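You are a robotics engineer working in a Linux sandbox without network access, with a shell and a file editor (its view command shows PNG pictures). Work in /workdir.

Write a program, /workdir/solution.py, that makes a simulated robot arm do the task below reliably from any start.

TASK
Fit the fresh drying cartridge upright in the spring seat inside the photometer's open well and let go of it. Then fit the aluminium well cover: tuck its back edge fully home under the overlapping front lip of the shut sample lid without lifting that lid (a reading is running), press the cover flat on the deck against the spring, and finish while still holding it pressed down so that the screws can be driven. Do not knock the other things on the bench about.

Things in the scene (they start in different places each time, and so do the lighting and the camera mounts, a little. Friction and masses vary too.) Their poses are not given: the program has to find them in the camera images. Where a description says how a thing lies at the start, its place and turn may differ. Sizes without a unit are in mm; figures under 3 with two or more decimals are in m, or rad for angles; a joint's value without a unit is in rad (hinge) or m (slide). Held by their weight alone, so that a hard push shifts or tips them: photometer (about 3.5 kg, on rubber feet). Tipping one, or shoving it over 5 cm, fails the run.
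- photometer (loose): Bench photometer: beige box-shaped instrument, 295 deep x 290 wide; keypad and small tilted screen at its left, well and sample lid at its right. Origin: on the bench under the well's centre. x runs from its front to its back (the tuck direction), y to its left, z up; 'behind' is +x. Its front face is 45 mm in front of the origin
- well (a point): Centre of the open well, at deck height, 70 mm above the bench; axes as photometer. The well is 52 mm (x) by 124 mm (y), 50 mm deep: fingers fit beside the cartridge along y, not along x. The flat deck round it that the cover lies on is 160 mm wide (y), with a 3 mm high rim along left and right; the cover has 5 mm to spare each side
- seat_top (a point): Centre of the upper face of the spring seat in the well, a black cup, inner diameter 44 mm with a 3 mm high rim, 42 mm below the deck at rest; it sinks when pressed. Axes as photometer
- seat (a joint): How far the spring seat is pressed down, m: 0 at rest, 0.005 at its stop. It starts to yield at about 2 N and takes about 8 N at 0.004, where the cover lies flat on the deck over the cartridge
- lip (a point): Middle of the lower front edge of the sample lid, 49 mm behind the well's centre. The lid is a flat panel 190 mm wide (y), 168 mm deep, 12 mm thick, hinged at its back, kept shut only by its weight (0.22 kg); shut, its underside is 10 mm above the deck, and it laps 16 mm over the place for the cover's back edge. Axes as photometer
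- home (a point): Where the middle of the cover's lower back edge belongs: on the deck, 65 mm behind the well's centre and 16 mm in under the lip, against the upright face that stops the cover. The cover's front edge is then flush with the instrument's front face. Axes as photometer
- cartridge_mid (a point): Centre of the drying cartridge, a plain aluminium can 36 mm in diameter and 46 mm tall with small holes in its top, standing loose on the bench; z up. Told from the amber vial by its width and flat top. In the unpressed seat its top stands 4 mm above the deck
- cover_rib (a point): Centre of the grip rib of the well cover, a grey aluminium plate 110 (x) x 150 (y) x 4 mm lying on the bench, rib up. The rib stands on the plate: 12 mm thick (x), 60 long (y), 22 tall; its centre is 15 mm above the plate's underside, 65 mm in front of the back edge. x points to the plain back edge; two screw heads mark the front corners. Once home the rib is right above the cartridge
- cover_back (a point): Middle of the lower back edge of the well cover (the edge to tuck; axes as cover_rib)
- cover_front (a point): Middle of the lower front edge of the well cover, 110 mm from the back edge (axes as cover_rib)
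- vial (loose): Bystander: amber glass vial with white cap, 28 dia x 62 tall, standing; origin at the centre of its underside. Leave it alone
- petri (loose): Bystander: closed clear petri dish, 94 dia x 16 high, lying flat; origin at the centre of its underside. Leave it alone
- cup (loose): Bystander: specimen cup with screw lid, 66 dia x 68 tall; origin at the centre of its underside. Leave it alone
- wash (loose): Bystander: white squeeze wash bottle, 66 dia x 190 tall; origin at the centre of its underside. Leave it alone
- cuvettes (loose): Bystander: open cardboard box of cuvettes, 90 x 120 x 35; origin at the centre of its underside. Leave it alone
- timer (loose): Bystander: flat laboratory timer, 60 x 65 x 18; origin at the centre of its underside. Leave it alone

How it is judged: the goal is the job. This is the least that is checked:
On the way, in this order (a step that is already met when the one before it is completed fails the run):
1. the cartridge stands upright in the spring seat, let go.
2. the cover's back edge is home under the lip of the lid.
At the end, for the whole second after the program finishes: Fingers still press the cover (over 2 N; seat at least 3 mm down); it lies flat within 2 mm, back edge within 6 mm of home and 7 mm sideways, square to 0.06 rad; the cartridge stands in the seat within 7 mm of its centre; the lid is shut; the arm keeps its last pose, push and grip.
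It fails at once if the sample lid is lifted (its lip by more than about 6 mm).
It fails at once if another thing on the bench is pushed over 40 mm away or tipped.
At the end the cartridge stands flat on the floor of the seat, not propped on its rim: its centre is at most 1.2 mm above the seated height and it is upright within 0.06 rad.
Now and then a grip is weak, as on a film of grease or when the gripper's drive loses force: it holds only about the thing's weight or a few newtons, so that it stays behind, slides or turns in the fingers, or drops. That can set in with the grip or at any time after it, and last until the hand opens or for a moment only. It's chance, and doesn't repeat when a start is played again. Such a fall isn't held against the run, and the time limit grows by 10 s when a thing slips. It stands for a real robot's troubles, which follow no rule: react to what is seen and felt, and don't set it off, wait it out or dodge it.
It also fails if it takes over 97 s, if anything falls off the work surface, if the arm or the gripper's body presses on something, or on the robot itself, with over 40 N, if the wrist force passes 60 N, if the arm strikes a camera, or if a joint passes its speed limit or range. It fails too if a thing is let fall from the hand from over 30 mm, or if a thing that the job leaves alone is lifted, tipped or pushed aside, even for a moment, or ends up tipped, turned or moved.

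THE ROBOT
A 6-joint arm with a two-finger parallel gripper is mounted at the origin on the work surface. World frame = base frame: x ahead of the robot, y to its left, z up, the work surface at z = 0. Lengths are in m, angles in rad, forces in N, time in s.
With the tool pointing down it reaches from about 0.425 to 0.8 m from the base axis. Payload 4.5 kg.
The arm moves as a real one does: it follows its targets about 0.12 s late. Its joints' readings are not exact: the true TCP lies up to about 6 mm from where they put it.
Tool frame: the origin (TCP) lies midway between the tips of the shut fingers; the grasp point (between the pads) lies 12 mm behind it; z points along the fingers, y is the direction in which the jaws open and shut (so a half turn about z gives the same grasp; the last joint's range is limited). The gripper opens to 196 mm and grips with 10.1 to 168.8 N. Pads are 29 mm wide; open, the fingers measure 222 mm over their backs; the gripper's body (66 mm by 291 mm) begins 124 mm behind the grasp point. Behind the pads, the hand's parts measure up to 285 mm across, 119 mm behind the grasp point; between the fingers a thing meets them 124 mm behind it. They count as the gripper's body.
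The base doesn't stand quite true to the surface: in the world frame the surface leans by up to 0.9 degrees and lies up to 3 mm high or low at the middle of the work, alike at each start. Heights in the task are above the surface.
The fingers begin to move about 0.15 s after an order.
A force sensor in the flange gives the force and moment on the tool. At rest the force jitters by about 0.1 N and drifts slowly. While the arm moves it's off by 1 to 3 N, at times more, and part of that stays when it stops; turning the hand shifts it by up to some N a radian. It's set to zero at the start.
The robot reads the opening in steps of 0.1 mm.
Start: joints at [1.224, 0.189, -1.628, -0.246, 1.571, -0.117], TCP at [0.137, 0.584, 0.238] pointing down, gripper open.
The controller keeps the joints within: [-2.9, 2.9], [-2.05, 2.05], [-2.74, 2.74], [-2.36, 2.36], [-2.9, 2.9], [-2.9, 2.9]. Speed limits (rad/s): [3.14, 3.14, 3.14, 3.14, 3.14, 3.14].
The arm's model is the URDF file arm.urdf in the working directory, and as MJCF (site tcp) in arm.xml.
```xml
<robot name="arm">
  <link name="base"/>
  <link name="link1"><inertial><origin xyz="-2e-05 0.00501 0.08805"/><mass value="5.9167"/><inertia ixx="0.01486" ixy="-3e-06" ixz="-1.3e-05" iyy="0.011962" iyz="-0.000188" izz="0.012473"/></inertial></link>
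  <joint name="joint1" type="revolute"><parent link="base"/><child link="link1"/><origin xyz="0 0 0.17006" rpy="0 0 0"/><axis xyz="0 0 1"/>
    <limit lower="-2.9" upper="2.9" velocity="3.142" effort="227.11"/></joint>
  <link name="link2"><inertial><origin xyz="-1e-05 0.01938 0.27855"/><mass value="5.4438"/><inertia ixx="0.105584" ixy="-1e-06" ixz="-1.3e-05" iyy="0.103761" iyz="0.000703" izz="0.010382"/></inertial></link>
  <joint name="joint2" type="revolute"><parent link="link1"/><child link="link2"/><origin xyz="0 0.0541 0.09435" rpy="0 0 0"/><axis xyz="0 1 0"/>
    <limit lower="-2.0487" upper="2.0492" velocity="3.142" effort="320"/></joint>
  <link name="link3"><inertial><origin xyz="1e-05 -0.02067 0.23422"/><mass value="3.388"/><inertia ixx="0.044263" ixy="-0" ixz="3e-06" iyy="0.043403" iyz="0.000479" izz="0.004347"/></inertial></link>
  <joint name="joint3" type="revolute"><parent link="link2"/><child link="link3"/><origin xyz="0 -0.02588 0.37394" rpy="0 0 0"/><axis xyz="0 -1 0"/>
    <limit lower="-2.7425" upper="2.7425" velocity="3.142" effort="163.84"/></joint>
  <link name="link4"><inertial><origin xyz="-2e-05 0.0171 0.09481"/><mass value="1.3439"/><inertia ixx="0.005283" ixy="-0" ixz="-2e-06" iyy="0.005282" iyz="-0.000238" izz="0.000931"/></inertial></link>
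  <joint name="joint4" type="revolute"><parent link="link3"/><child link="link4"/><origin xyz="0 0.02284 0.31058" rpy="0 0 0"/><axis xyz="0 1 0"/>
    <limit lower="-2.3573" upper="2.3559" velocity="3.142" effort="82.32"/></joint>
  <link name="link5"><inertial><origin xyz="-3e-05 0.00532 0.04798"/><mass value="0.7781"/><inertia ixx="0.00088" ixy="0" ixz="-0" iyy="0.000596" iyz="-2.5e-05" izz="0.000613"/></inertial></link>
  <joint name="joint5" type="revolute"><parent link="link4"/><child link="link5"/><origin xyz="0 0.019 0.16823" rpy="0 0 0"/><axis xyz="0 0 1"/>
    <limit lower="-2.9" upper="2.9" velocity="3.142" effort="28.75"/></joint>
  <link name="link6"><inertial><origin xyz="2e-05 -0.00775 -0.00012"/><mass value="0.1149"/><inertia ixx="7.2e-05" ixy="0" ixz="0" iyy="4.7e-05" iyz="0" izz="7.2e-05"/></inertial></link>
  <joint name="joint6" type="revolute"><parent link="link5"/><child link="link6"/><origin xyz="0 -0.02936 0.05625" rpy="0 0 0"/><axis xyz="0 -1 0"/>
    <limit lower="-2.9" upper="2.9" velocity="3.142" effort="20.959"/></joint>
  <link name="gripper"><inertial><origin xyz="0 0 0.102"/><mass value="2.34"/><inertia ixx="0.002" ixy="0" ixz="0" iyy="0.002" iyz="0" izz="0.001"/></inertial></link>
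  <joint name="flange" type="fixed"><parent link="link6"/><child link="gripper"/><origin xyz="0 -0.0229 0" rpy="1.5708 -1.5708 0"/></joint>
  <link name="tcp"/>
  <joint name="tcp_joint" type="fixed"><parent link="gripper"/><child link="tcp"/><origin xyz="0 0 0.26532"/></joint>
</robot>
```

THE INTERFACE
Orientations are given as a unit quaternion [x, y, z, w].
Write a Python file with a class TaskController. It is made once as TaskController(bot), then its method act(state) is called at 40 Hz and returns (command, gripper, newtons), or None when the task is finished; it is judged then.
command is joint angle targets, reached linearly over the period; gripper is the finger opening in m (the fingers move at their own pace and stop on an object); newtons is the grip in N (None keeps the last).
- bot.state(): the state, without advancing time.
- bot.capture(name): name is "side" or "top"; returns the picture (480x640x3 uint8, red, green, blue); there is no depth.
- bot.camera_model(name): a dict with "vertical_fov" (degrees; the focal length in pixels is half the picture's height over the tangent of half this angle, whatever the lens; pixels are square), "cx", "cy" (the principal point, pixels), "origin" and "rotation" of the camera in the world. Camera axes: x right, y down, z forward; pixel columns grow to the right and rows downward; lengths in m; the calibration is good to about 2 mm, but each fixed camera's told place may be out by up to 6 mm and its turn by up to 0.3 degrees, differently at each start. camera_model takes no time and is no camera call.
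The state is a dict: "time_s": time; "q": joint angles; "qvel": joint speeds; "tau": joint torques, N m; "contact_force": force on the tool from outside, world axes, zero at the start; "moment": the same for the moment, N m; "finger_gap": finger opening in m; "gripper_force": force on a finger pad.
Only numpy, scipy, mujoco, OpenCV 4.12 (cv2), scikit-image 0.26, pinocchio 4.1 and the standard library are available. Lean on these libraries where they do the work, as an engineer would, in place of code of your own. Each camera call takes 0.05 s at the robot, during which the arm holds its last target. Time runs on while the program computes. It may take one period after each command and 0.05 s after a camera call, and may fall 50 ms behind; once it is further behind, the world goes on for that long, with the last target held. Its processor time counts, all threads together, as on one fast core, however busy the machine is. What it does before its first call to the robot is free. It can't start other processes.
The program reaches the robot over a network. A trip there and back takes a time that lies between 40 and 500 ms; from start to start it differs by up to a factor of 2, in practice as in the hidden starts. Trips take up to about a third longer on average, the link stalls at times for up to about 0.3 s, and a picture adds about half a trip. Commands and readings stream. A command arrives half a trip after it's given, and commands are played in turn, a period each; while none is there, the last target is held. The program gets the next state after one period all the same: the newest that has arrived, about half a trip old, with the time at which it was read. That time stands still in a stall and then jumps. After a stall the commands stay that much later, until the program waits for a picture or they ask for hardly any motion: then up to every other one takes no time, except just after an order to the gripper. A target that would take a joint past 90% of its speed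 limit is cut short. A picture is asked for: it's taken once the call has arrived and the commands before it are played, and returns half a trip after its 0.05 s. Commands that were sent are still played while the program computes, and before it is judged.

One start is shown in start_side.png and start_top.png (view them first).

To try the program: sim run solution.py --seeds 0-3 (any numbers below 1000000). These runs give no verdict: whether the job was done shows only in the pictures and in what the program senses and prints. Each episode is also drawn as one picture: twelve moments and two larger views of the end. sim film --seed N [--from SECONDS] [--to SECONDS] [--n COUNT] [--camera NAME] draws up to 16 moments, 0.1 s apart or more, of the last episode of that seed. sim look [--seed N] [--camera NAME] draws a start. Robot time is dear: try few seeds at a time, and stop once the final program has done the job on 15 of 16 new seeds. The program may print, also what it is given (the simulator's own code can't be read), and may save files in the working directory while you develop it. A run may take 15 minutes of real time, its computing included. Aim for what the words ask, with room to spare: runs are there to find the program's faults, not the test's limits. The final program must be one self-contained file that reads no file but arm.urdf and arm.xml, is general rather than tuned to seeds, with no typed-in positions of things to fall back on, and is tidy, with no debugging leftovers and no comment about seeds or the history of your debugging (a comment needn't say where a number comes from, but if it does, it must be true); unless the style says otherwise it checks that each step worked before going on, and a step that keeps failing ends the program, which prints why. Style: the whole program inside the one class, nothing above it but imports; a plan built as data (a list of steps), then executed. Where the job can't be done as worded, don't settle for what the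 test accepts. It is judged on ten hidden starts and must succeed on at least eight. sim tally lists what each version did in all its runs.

View /workdir/start_side.png

View /workdir/start_top.png

```bash
cd /workdir; ls -la; cat arm.xml; sim --help; nproc; python -V
```

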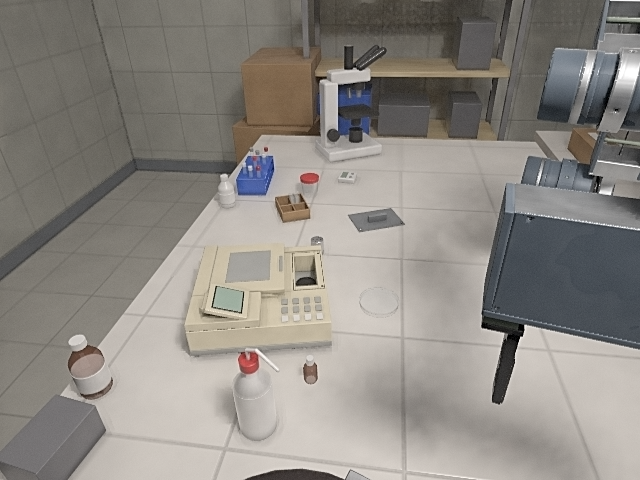

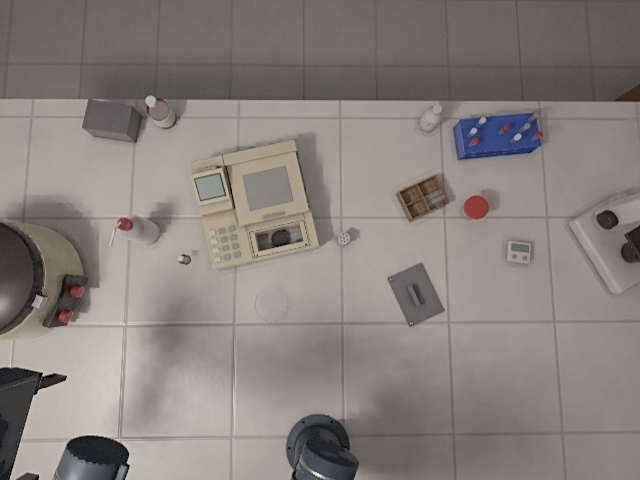

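```text
total 760
drwxr-xr-x  3 agent agent   4096 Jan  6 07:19 .
drwxr-xr-x 23 root  root    4096 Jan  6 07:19 ..
-rw-r--r--  1 agent agent   3059 Jan  1  1970 arm.urdf
-rw-r--r--  1 agent agent   2099 Jan  1  1970 arm.xml
drwxr-xr-x  2 agent agent   4096 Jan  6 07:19 pics
-rw-r--r--  1 agent agent 400216 Jan  1  1970 start_side.png
-rw-r--r--  1 agent agent 355673 Jan  1  1970 start_top.png
<mujoco model="arm">
  <compiler angle="radian" eulerseq="XYZ"/>
  <worldbody>
    <body name="link1" pos="0 0 0.17006" euler="0 0 0">
      <joint name="joint1" axis="0 0 1" range="-2.9 2.9" armature="1.38"/>
      <inertial pos="-2e-05 0.00501 0.08805" mass="5.9167" fullinertia="0.01486 0.011962 0.012473 -3e-06 -1.3e-05 -0.000188"/>
      <body name="link2" pos="0 0.0541 0.09435" euler="0 0 0">
        <joint name="joint2" axis="0 1 0" range="-2.0487 2.0492" armature="2.33"/>
        <inertial pos="-1e-05 0.01938 0.27855" mass="5.4438" fullinertia="0.105584 0.103761 0.010382 -1e-06 -1.3e-05 0.000703"/>
        <body name="link3" pos="0 -0.02588 0.37394" euler="0 0 0">
          <joint name="joint3" axis="0 -1 0" range="-2.7425 2.7425" armature="0.855"/>
          <inertial pos="1e-05 -0.02067 0.23422" mass="3.388" fullinertia="0.044263 0.043403 0.004347 -0 3e-06 0.000479"/>
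          <body name="link4" pos="0 0.02284 0.31058" euler="0 0 0">
            <joint name="joint4" axis="0 1 0" range="-2.3573 2.3559" armature="0.515"/>
            <inertial pos="-2e-05 0.0171 0.09481" mass="1.3439" fullinertia="0.005283 0.005282 0.000931 -0 -2e-06 -0.000238"/>
            <body name="link5" pos="0 0.019 0.16823" euler="0 0 0">
              <joint name="joint5" axis="0 0 1" range="-2.9 2.9" armature="0.165"/>
              <inertial pos="-3e-05 0.00532 0.04798" mass="0.7781" fullinertia="0.00088 0.000596 0.000613 0 -0 -2.5e-05"/>
              <body name="link6" pos="0 -0.02936 0.05625" euler="0 0 0">
                <joint name="joint6" axis="0 -1 0" range="-2.9 2.9" armature="0.117"/>
                <inertial pos="2e-05 -0.00775 -0.00012" mass="0.1149" fullinertia="7.2e-05 4.7e-05 7.2e-05 0 0 0"/>
                <body name="gripper" pos="0 -0.0229 0" euler="1.5708 -1.5708 0">
                  <inertial pos="0 0 0.102" mass="2.34" diaginertia="0.002 0.002 0.001"/>
                  <site name="tcp" pos="0 0 0.26532"/>
                </body>
              </body>
            </body>
          </body>
        </body>
      </body>
    </body>
  </worldbody>
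</mujoco>usage: sim [-h] {run,look,film,tally} ...

positional arguments:
  {run,look,film,tally}

options:
  -h, --help            show this help message and exit
4
Python 3.13.15
```

```bash
cd /workdir; for c in run look film tally; do sim $c --help; done; ls pics; sim look --seed 1; sim look --seed 2 --camera top
```

```text
usage: sim run [-h] [--seeds SEEDS] [--film] program

positional arguments:
  program

options:
  -h, --help     show this help message and exit
  --seeds SEEDS
  --film
usage: sim look [-h] [--seed SEED] [--camera CAMERA]

options:
  -h, --help       show this help message and exit
  --seed SEED
  --camera CAMERA
usage: sim film [-h] [--seed SEED] [--from START] [--to STOP] [--n N]
                [--camera CAMERA]

options:
  -h, --help       show this help message and exit
  --seed SEED
  --from START
  --to STOP
  --n N
  --camera CAMERA
usage: sim tally [-h] [program]

positional arguments:
  program

options:
  -h, --help  show this help message and exit
picture: /workdir/pics/look_1.png
picture: /workdir/pics/look_2.png
```

```bash
cd /workdir; mkdir -p data; cat > grab.py <<'E'
import numpy as np, pickle, time, os
class TaskController:
    def __init__(s,bot):
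        s.bot=bot
    def act(s,st):
        d={'st':st}
        for n in ('top','side'):
            d[n]=s.bot.capture(n); d[n+'_m']=s.bot.camera_model(n)
            print(n,d[n+'_m'],s.bot.state()['time_s'])
        d['top2']=s.bot.capture('top')
        print(st)
        k=len(os.listdir('/workdir/data'))
        pickle.dump(d,open('/workdir/data/g%d_%d.pkl'%(k,time.time_ns()%100000),'wb'))
        return None
E
sim run grab.py --seeds 0-1; ls data pics
```

View /workdir/pics/look_1.png

View /workdir/pics/look_2.png

```text
seed 0: ran (2.9 s)
  peaks (forces smoothed over 0.04 s; joint_speed as a share of its limit): {'wrist_N': 0.04, 'joint_speed': 0.0}
  printed:
    top {'vertical_fov': 57.67994331130396, 'cx': 324.5901212534805, 'cy': 238.78380627650895, 'origin': array([ 0.39603321, -0.02960028,  1.22312945]), 'rotation': array([ 0.7090807 , -0.70182721,  0.04431884, -0.05175872])} 0.35
    side {'vertical_fov': 56.87676396531936, 'cx': 320.53204640440464, 'cy': 235.32000941883516, 'origin': array([0.38280823, 0.9205839 , 0.73463825]), 'rotation': array([-0.08213309,  0.88172802, -0.46269734,  0.04148519])} 0.9167
    {'time_s': 0.0, 'q': array([ 1.22400277,  0.18888058, -1.62800895, -0.2456173 ,  1.57080444,
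           -0.1170037 ]), 'qvel': array([ 0.00186384, -0.00174726, -0.00318651, -0.00203215, -0.00321533,
           -0.00033304]), 'tau': array([-3.61777735e-01, -4.30239763e+01,  3.13404894e+01, -8.23082970e+00,
           -3.81851471e-02,  1.09660536e-02]), 'contact_force': array([0., 0., 0.]), 'moment': array([-6.61931944e-05, -9.31359392e-04,  5.63388982e-04]), 'gripper_force': 0.0, 'finger_gap': 0.196444}
seed 1: ran (2.69 s)
  peaks (forces smoothed over 0.04 s; joint_speed as a share of its limit): {'wrist_N': 0.04, 'joint_speed': 0.0}
  printed:
    top {'vertical_fov': 57.67994331130396, 'cx': 324.5901212534805, 'cy': 238.78380627650895, 'origin': array([ 0.39523592, -0.00874666,  1.20522829]), 'rotation': array([ 0.71079986, -0.69984464,  0.05500006, -0.04422701])} 0.3083
    side {'vertical_fov': 56.87676396531936, 'cx': 320.53204640440464, 'cy': 235.32000941883516, 'origin': array([0.39924929, 0.91806077, 0.73029229]), 'rotation': array([-0.06834823,  0.88112323, -0.46673138,  0.03334942])} 0.7833
    {'time_s': 0.0, 'q': array([ 1.22400457,  0.18888224, -1.62801147, -0.2456191 ,  1.57080495,
           -0.11699892]), 'qvel': array([-6.21624165e-04,  4.81755358e-06, -2.65640704e-03, -6.85864555e-04,
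            3.70094694e-03,  2.80304680e-03]), 'tau': array([-3.55817598e-01, -4.30600172e+01,  3.13540925e+01, -8.22674803e+00,
           -7.81361235e-03,  2.55667607e-02]), 'contact_force': array([0., 0., 0.]), 'moment': array([0.01079499, 0.00719624, 0.00406767]), 'gripper_force': 0.0, 'finger_gap': 0.196444}
2 run
data:
g0_59106.pkl
g1_71714.pkl

pics:
look_1.png
look_2.png
```

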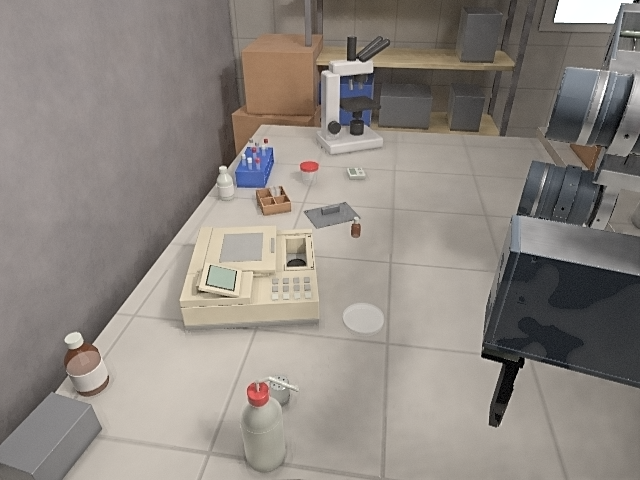

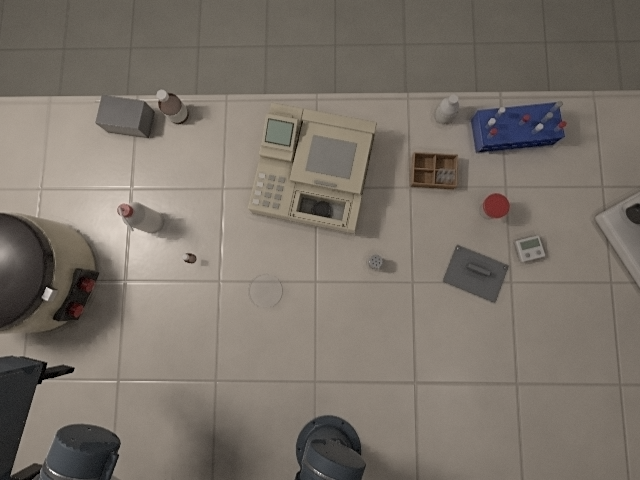

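```bash
cd /workdir; mv data/g0_* data/s0.pk; mv data/g1_* data/s1.pk; sed -i '/print/d' grab.py; sed -i "s/d\[n+'_m'\]=s.bot.camera_model(n)/d[n+'_m']=s.bot.camera_model(n)/" grab.py
for i in $(seq 2 15); do sim run grab.py --seeds $i | head -1; mv data/g*.pkl data/s$i.pk; done
cat > mont.py <<'E'
import pickle,cv2,numpy as np
for cam in('top','side'):
  for b in (0,8):
    ims=[]
    for i in range(b,b+8):
        im=pickle.load(open(f'data/s{i}.pk','rb'))[cam]
        im=im[60:400] if cam=='top' else im[140:480]
        im=im.copy();cv2.putText(im,str(i),(5,25),0,1,(255,255,0),2);ims.append(im)
    m=np.vstack([np.hstack(ims[k:k+2]) for k in range(0,8,2)])
    cv2.imwrite(f'pics/m_{cam}{b}.png',m[...,::-1])
E
python mont.py
```

View /workdir/pics/m_top0.png

View /workdir/pics/m_top8.png

View /workdir/pics/m_side0.png

```text
seed 2: ran (2.73 s)
seed 3: ran (2.76 s)
seed 4: ran (2.68 s)
seed 5: ran (3.08 s)
seed 6: ran (2.43 s)
seed 7: ran (2.63 s)
seed 8: ran (2.29 s)
seed 9: ran (2.49 s)
seed 10: ran (2.87 s)
seed 11: ran (2.74 s)
seed 12: ran (2.42 s)
seed 13: ran (2.29 s)
seed 14: ran (2.28 s)
seed 15: ran (2.37 s)
```

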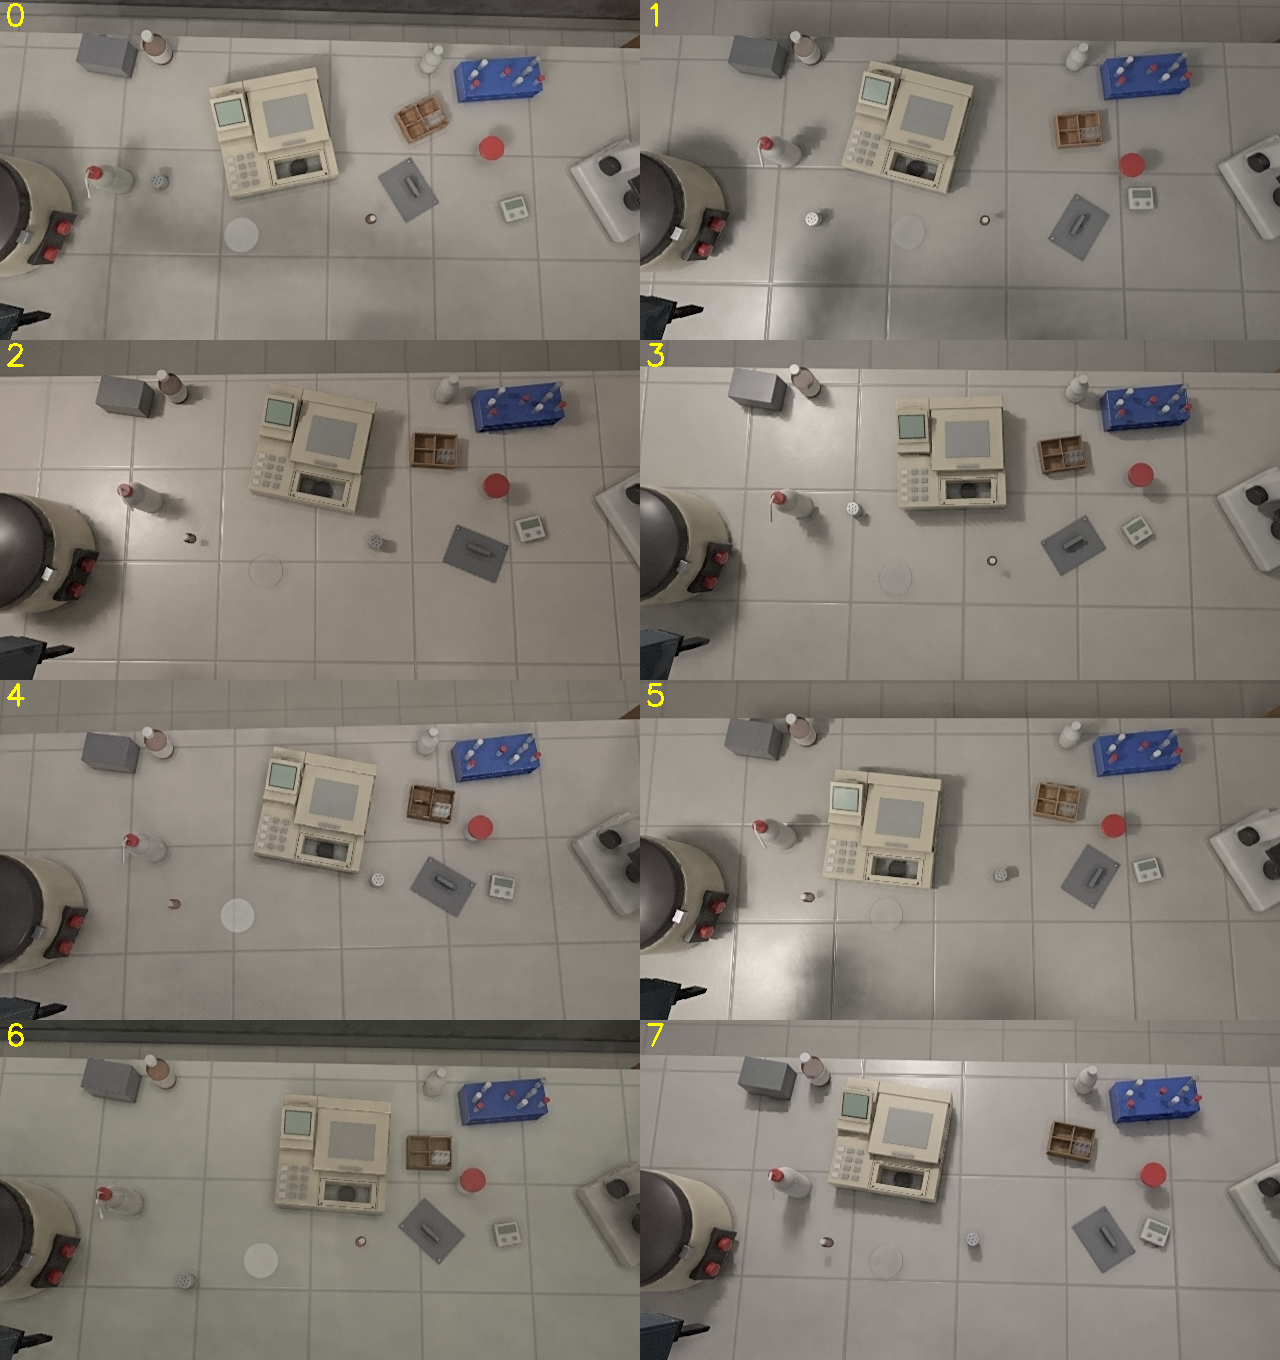

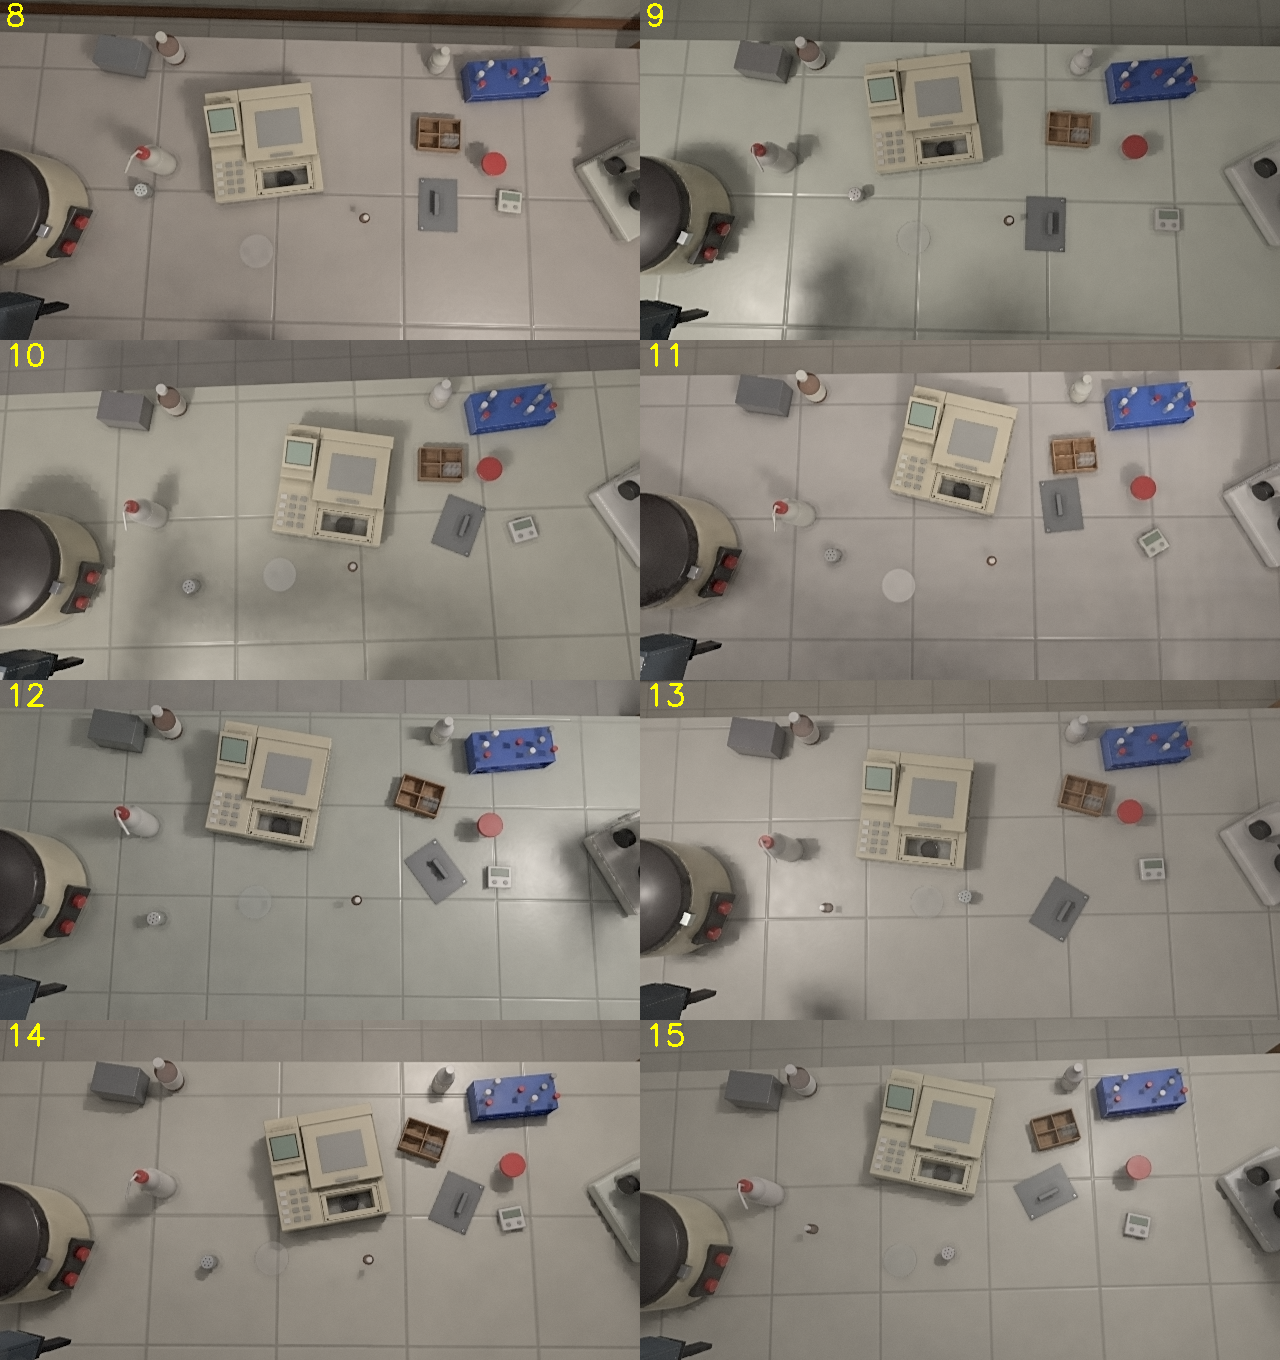

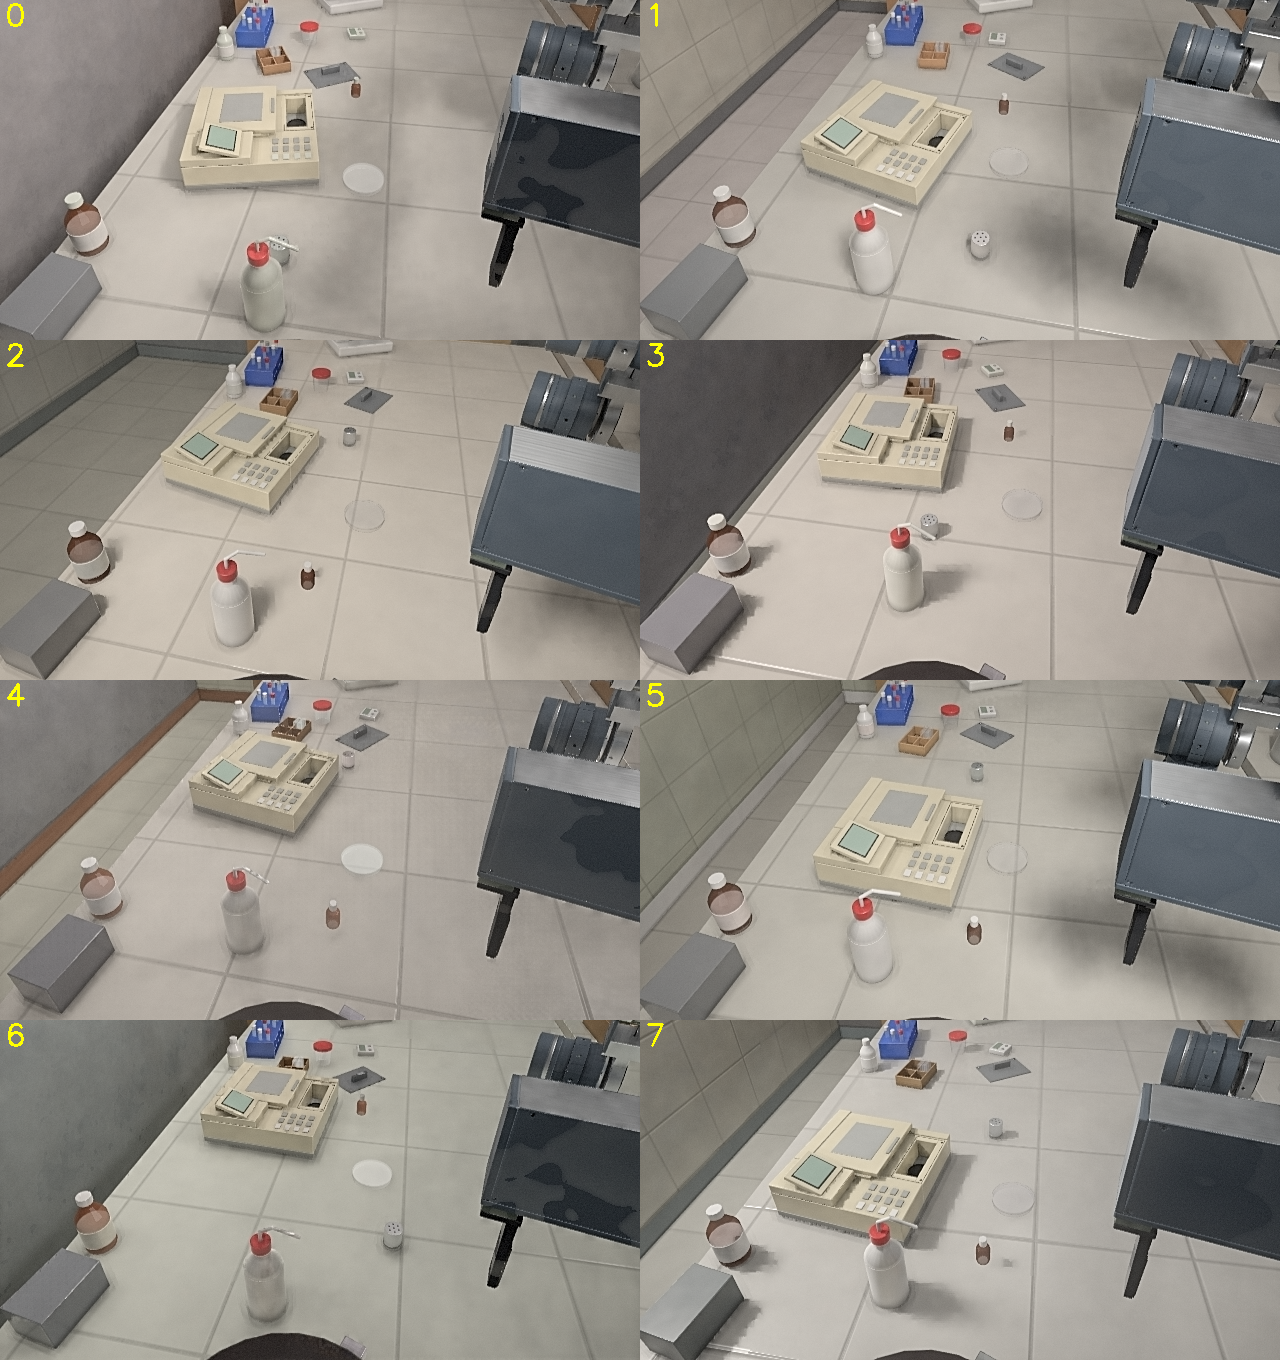

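```bash
cd /workdir; cat > util.py <<'E'
import pickle,cv2,numpy as np
from scipy.spatial.transform import Rotation as Rot
def load(i): return pickle.load(open(f'data/s{i}.pk','rb'))
def proj(m,P):
    f=240/np.tan(np.radians(m['vertical_fov'])/2)
    c=(np.asarray(P)-m['origin'])@Rot.from_quat(m['rotation']).as_matrix()
    return np.stack([m['cx']+f*c[...,0]/c[...,2],m['cy']+f*c[...,1]/c[...,2]],-1)
def back(m,uv,z):
    f=240/np.tan(np.radians(m['vertical_fov'])/2)
    d=Rot.from_quat(m['rotation']).apply([(uv[0]-m['cx'])/f,(uv[1]-m['cy'])/f,1])
    return m['origin']+d*(z-m['origin'][2])/d[2]
def rect(im,m,c,yaw,z,xr,yr,res):
    x=np.arange(xr[1],xr[0]-1e-9,-res);y=np.arange(yr[1],yr[0]-1e-9,-res)
    X,Y=np.meshgrid(x,y,indexing='ij');cs,sn=np.cos(yaw),np.sin(yaw)
    uv=proj(m,np.stack([c[0]+cs*X-sn*Y,c[1]+sn*X+cs*Y,0*X+z],-1)).astype('f4')
    return cv2.remap(im,uv[...,0],uv[...,1],cv2.INTER_CUBIC)
E
cat > z.py <<'E'
from util import *
d=load(3);a=d['top'][110:240,240:380];b=load(5)['side'][230:370,165:350]
d9=load(9)['top'][240:330,350:460];c=load(8)['top'][190:270,110:200]
o=np.zeros((1400,1800,3),'u1')
for im,k,(r,cc) in((a,6,(0,0)),(b,5,(0,860)),(d9,6,(800,0)),(c,7,(800,800))):
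    z=cv2.resize(im,None,fx=k,fy=k,interpolation=cv2.INTER_CUBIC);o[r:r+z.shape[0],cc:cc+z.shape[1]]=z
cv2.imwrite('pics/z.png',o[...,::-1])
print(np.abs(d['top'].astype(float)-d['top2']).mean())
for i in range(16):
    d=load(i);print(i,d['top_m']['origin'].round(3),d['side_m']['origin'].round(3),d['top_m']['vertical_fov'])
E
python z.py
```

View /workdir/pics/z.png

```text
1.6249381510416667
0 [ 0.395 -0.009  1.205] [0.399 0.918 0.73 ] 57.67994331130396
1 [ 0.396 -0.03   1.223] [0.383 0.921 0.735] 57.67994331130396
2 [ 0.393 -0.037  1.206] [0.384 0.929 0.739] 57.67994331130396
3 [ 0.422 -0.041  1.239] [0.4   0.931 0.727] 57.67994331130396
4 [ 0.412 -0.038  1.229] [0.376 0.93  0.729] 57.67994331130396
5 [ 0.399 -0.03   1.236] [0.389 0.917 0.749] 57.67994331130396
6 [ 0.391 -0.025  1.203] [0.384 0.944 0.721] 57.67994331130396
7 [ 0.38  -0.03   1.214] [0.375 0.915 0.728] 57.67994331130396
8 [ 0.396 -0.016  1.24 ] [0.408 0.938 0.729] 57.67994331130396
9 [ 0.41  -0.035  1.222] [0.375 0.942 0.733] 57.67994331130396
10 [ 0.392 -0.037  1.226] [0.393 0.944 0.728] 57.67994331130396
11 [ 0.407 -0.028  1.239] [0.4   0.907 0.739] 57.67994331130396
12 [ 0.404 -0.016  1.211] [0.401 0.941 0.749] 57.67994331130396
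13 [ 0.42  -0.019  1.234] [0.406 0.921 0.74 ] 57.67994331130396
14 [ 0.425 -0.014  1.214] [0.376 0.912 0.743] 57.67994331130396
15 [ 0.425 -0.041  1.232] [0.403 0.924 0.73 ] 57.67994331130396
```

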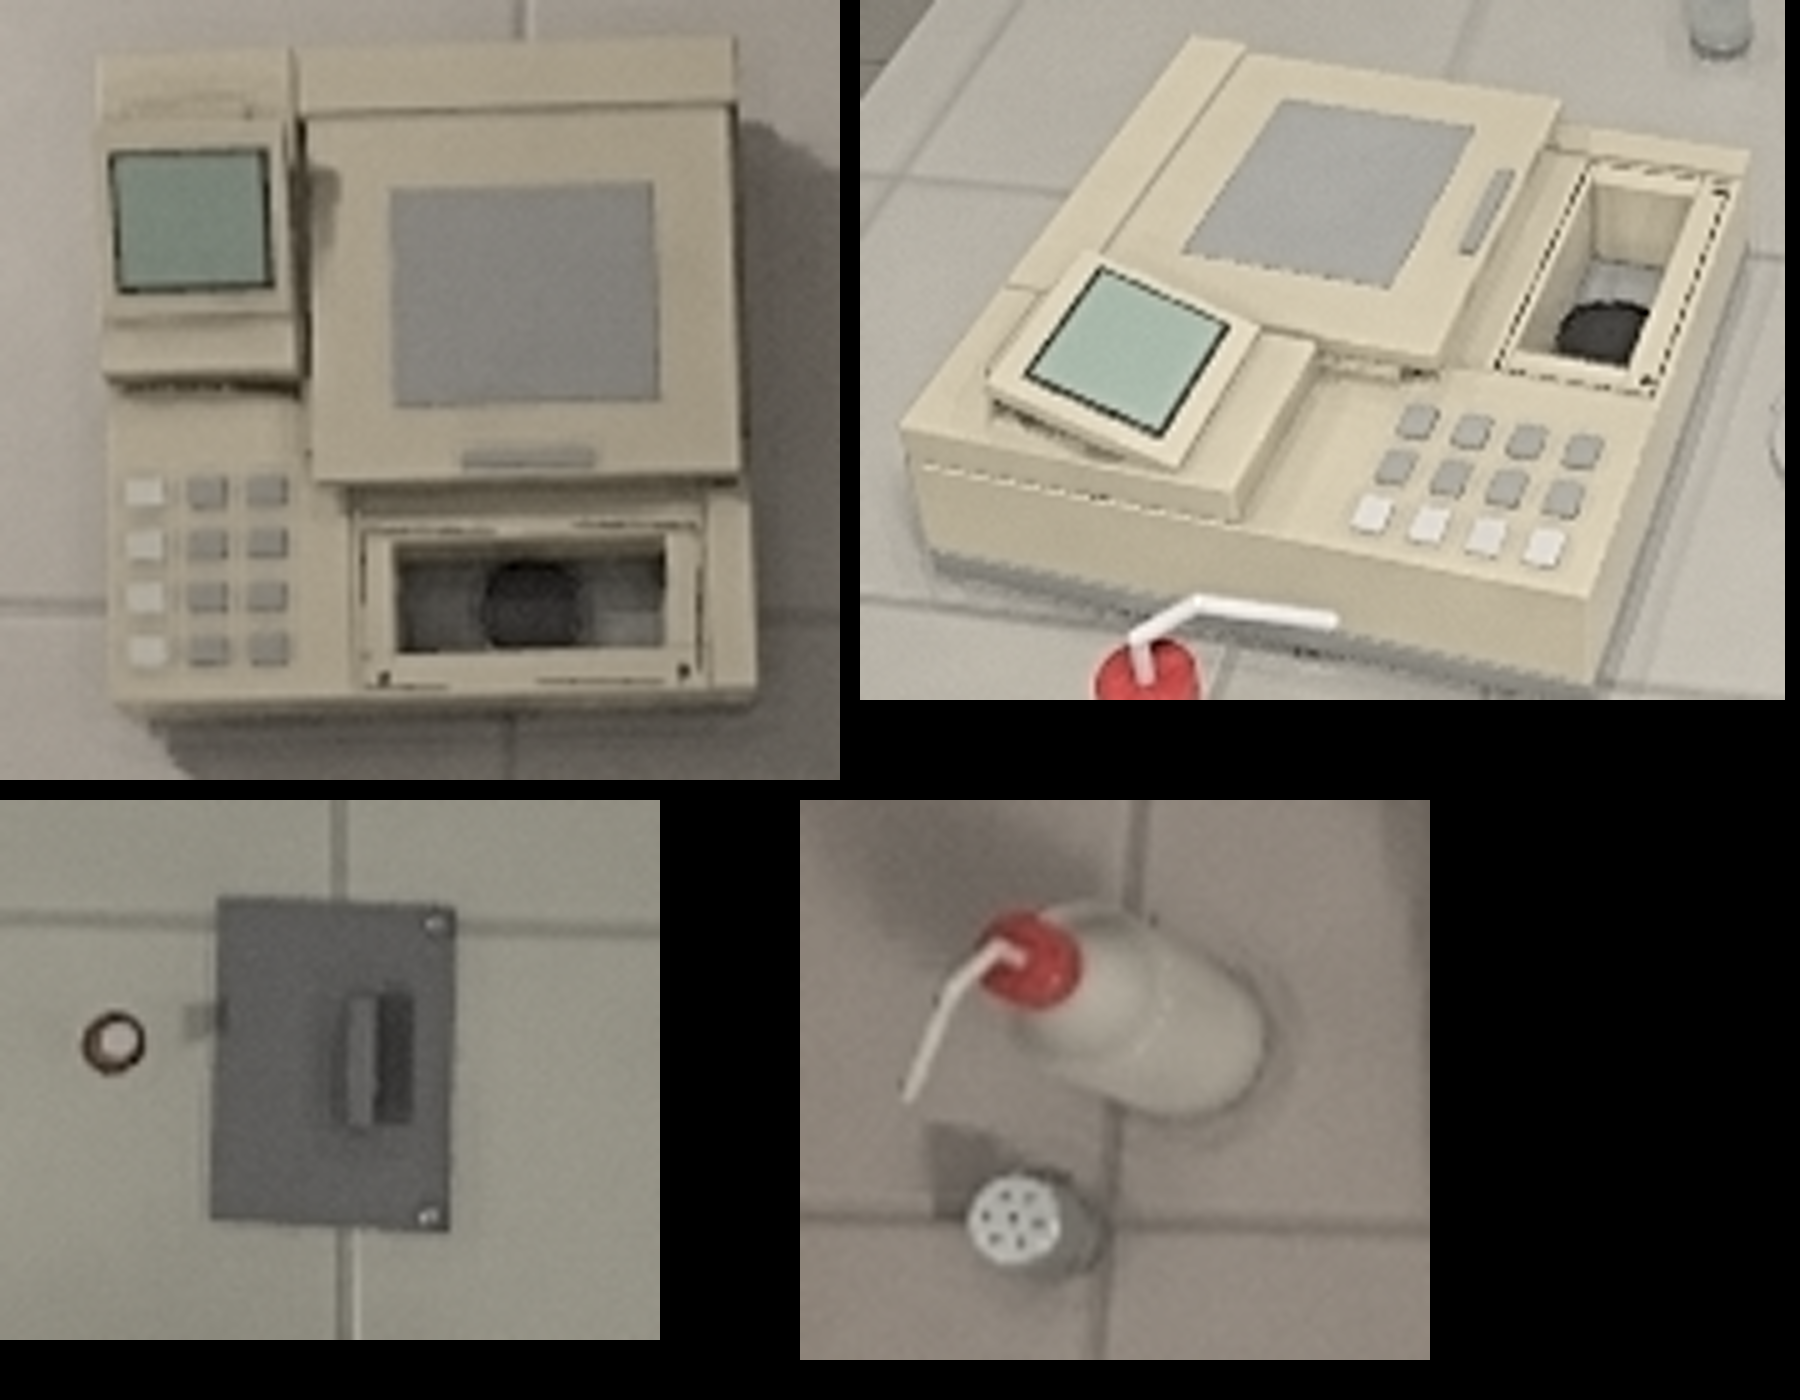

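```bash
cd /workdir; cat > dist.py <<'E'
from util import *
from scipy.optimize import least_squares
from scipy.ndimage import map_coordinates,gaussian_filter
from skimage.feature import hessian_matrix,hessian_matrix_eigvals
for cam in('top','side'):
  ks=[]
  for i in range(0,16):
    d=load(i);m=d[cam+'_m'];g=gaussian_filter(d[cam].astype(float).mean(2),1.0)
    R=rect(d[cam],m,(0,0),0,0,(-.1,.9),(-.9,.9),.002).astype(float).mean(2)
    r=gaussian_filter(R,6)-gaussian_filter(R,1.2)
    lines=[]
    from skimage.transform import hough_line,hough_line_peaks
    for th0 in(0,np.pi/2):
      h,t,dd=hough_line((r>2.5)&(r<15),th0+np.linspace(-.02,.02,21))
      for _,a,rho in zip(*hough_line_peaks(h,t,dd,min_distance=60,min_angle=30,threshold=150,num_peaks=6)):
        s=np.arange(-1000,1000,3.);px=rho*np.cos(a)-s*np.sin(a);py=rho*np.sin(a)+s*np.cos(a)
        ok=(px>0)&(px<900)&(py>0)&(py<500);px,py=px[ok],py[ok]
        uv=proj(m,np.stack([.9-py*.002,.9-px*.002,0*px],1));ok=(uv>6).all(1)&(uv<[634,474]).all(1);uv=uv[ok]
        if len(uv)<30: continue
        t_=uv[-1]-uv[0];t_/=np.linalg.norm(t_);n=np.array([-t_[1],t_[0]]);o=np.arange(-5,5.01,.1)
        P=uv[:,None]+o[:,None]*n;v=map_coordinates(g,[P[...,1],P[...,0]],order=3);k=v.argmin(1)
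        dep=np.minimum(v[:,0],v[:,-1])-v.min(1);ok=(dep>4)&(dep<30)&(abs(v[:,0]-v[:,-1])<6)
        if ok.sum()>30: lines.append(P[np.arange(len(k)),k][ok])
    f=240/np.tan(np.radians(m['vertical_fov'])/2);c=np.array([m['cx'],m['cy']])
    def res(p):
        out=[]
        for j,L in enumerate(lines):
            x=(L-c)/f;x=x*(1-p[0]*(x**2).sum(1,keepdims=True));out.append(f*(x@[np.cos(p[1+2*j]),np.sin(p[1+2*j])]-p[2+2*j]))
        return np.concatenate(out)
    p0=[0]
    for L in lines:
        x=(L-c)/f;n=np.linalg.svd(x-x.mean(0))[2][1];p0+=[np.arctan2(n[1],n[0]),x.mean(0)@n]
    s=least_squares(res,p0,loss='cauchy',f_scale=.3);ks.append(s.x[0]);
  print(cam,np.round(ks,3),np.median(ks),np.median(abs(s.fun)))
E
python dist.py
cat > exp1.py <<'E'
import numpy as np, pickle, mujoco, time
from scipy.spatial.transform import Rotation as Rot
class TaskController:
    def __init__(s,bot):
        s.m=mujoco.MjModel.from_xml_path('arm.xml');s.d=mujoco.MjData(s.m);s.bot=bot;s.g=s.run();s.gap=0.;s.log=[];s.shots=[]
    def fk(s,q):
        s.d.qpos[:]=q;mujoco.mj_kinematics(s.m,s.d);return s.d.site_xpos[0].copy(),s.d.site_xmat[0].reshape(3,3).copy()
    def ik(s,p,R,q):
        q=q.copy();J=np.zeros((6,6))
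        for _ in range(50):
            a,A=s.fk(q);e=np.r_[p-a,Rot.from_matrix(R@A.T).as_rotvec()]
            if abs(e).max()<1e-6:break
            mujoco.mj_comPos(s.m,s.d);mujoco.mj_jacSite(s.m,s.d,J[:3],J[3:],0);q+=np.clip(np.linalg.solve(J.T@J+1e-6*np.eye(6),J.T@e),-.3,.3)
        return q
    def R(s,yaw,tilt=0,az=0):
        return (Rot.from_rotvec(-tilt*np.array([-np.sin(az),np.cos(az),0]))*Rot.from_euler('xz',[np.pi,yaw])).as_matrix()
    def move(s,p,R,T,joint=True):
        q0=s.q.copy();q1=s.ik(np.array(p),R,q0);n=int(T*40);p0,_=s.fk(q0)
        for i in range(1,n+1):
            u=i/n;u=u**3*(10-15*u+6*u*u);s.q=q0+(q1-q0)*u if joint else s.ik(p0+(p-p0)*u,R,s.q);yield
    def wait(s,T):
        for i in range(int(T*40)):yield
    def shot(s):
        d={}
        for n in('top','side'): d[n]=s.bot.capture(n);d[n+'_m']=s.bot.camera_model(n)
        d['st']=s.bot.state();d['qc']=s.q.copy();s.shots.append(d)
    def run(s):
        s.q=s.st['q'].copy();s.shot();p,R=s.fk(s.q);print(p,R)
        y0=np.arctan2(R[1,0],R[0,0]);print(y0)
        yield from s.move([.2,.55,.36],R,1)
        for p,yaw,t,az,g in [([.45,.2,.3],np.pi/2,0,0,0),([.45,.2,.12],np.pi/2,.6,.3,0),([.45,.2,.12],np.pi,.6,.3,0.04),([.55,.0,.16],np.pi,.7,0,0.04),([.55,.0,.16],np.pi/2,.7,0,0.04),([.55,.0,.16],np.pi/2,.7,0,0.0),([.5,-.3,.12],np.pi/2,.6,-.5,0.04),([.5,-.3,.12],np.pi/2,0,-.5,0.04),([.42,.28,.14],np.pi/2,0,-.5,0.04)]:
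            s.gap=g
            yield from s.move(p,s.R(yaw,t,az),1.8);yield from s.wait(.3);s.shot();print(s.q.round(2),s.st['time_s'])
        s.gap=0;R=s.R(np.pi/2)
        yield from s.move(np.array([.40,.28,.015]),R,1.5,False);yield from s.wait(.8)
        f0=s.st['contact_force'].copy();p=np.array([.40,.28,.015])
        while s.st['contact_force'][2]-f0[2]<5 and p[2]>-.015:
            p[2]-=.004/40;s.q=s.ik(p,R,s.q);yield
        yield from s.wait(1)
        yield from s.move(p+[0,0,.02],R,1,False);yield from s.wait(.5)
        pickle.dump((s.shots,s.log),open('/workdir/data/exp1.pk','wb'))
    def act(s,st):
        s.st=st
        try: next(s.g)
        except StopIteration: return None
        s.log.append((st,s.q.copy(),s.gap));return s.q,s.gap,30
E
sim run exp1.py --seeds 2
```

```text
top [ 0.006  0.006 -0.006  0.001 -0.006 -0.002 -0.005  0.001 -0.001 -0.001
  0.002 -0.003 -0.004 -0.     0.001  0.002] -0.000412913654201257 0.07523736649901613
side [ 0.03   0.003 -0.002 -0.005  0.022  0.001  0.012 -0.008 -0.    -0.002
 -0.001  0.001  0.02   0.014 -0.023  0.026] 0.0009039723327735336 0.09935334726985554
seed 2: stopped at 35.59 s: the force at the wrist passed 60 N (35.59 s)
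  peaks (forces smoothed over 0.04 s; joint_speed as a share of its limit): {'wrist_N': 60.86, 'joint_speed': 0.84}
  printed:
    [0.13659536 0.58410834 0.23834851] [[ 2.27778390e-01  9.73712984e-01 -1.72577758e-04]
     [ 9.73712883e-01 -2.27778446e-01 -4.47204249e-04]
     [-4.74758077e-04 -6.61777222e-05 -9.99999885e-01]]
    1.3410008143309906
    [ 0.28 -0.13 -1.75 -0.06  1.57 -1.3 ] 3.9167
    [ 0.26  0.77 -2.83 -2.63  1.59 -1.3 ] 6.9333
    [ 0.26  0.77 -2.83 -2.63  1.59 -2.87] 10.0667
    [-0.2   0.64 -2.69 -2.44  1.7  -3.3 ] 13.2167
    [-0.2   0.64 -2.69 -2.44  1.7  -1.73] 16.3
    [-0.2   0.64 -2.69 -2.44  1.7  -1.73] 19.4583
    [-0.73  0.62 -2.54 -2.18  1.7  -2.26] 22.7
    [-0.66  0.29 -1.93 -0.64  1.57 -2.23] 25.8167
    [ 0.45  0.06 -2.13 -0.62  1.57 -1.12] 28.9583
seed 2 drawn, picture: /workdir/pics/film_17_2.png
1 run
```

View /workdir/pics/film_17_2.png

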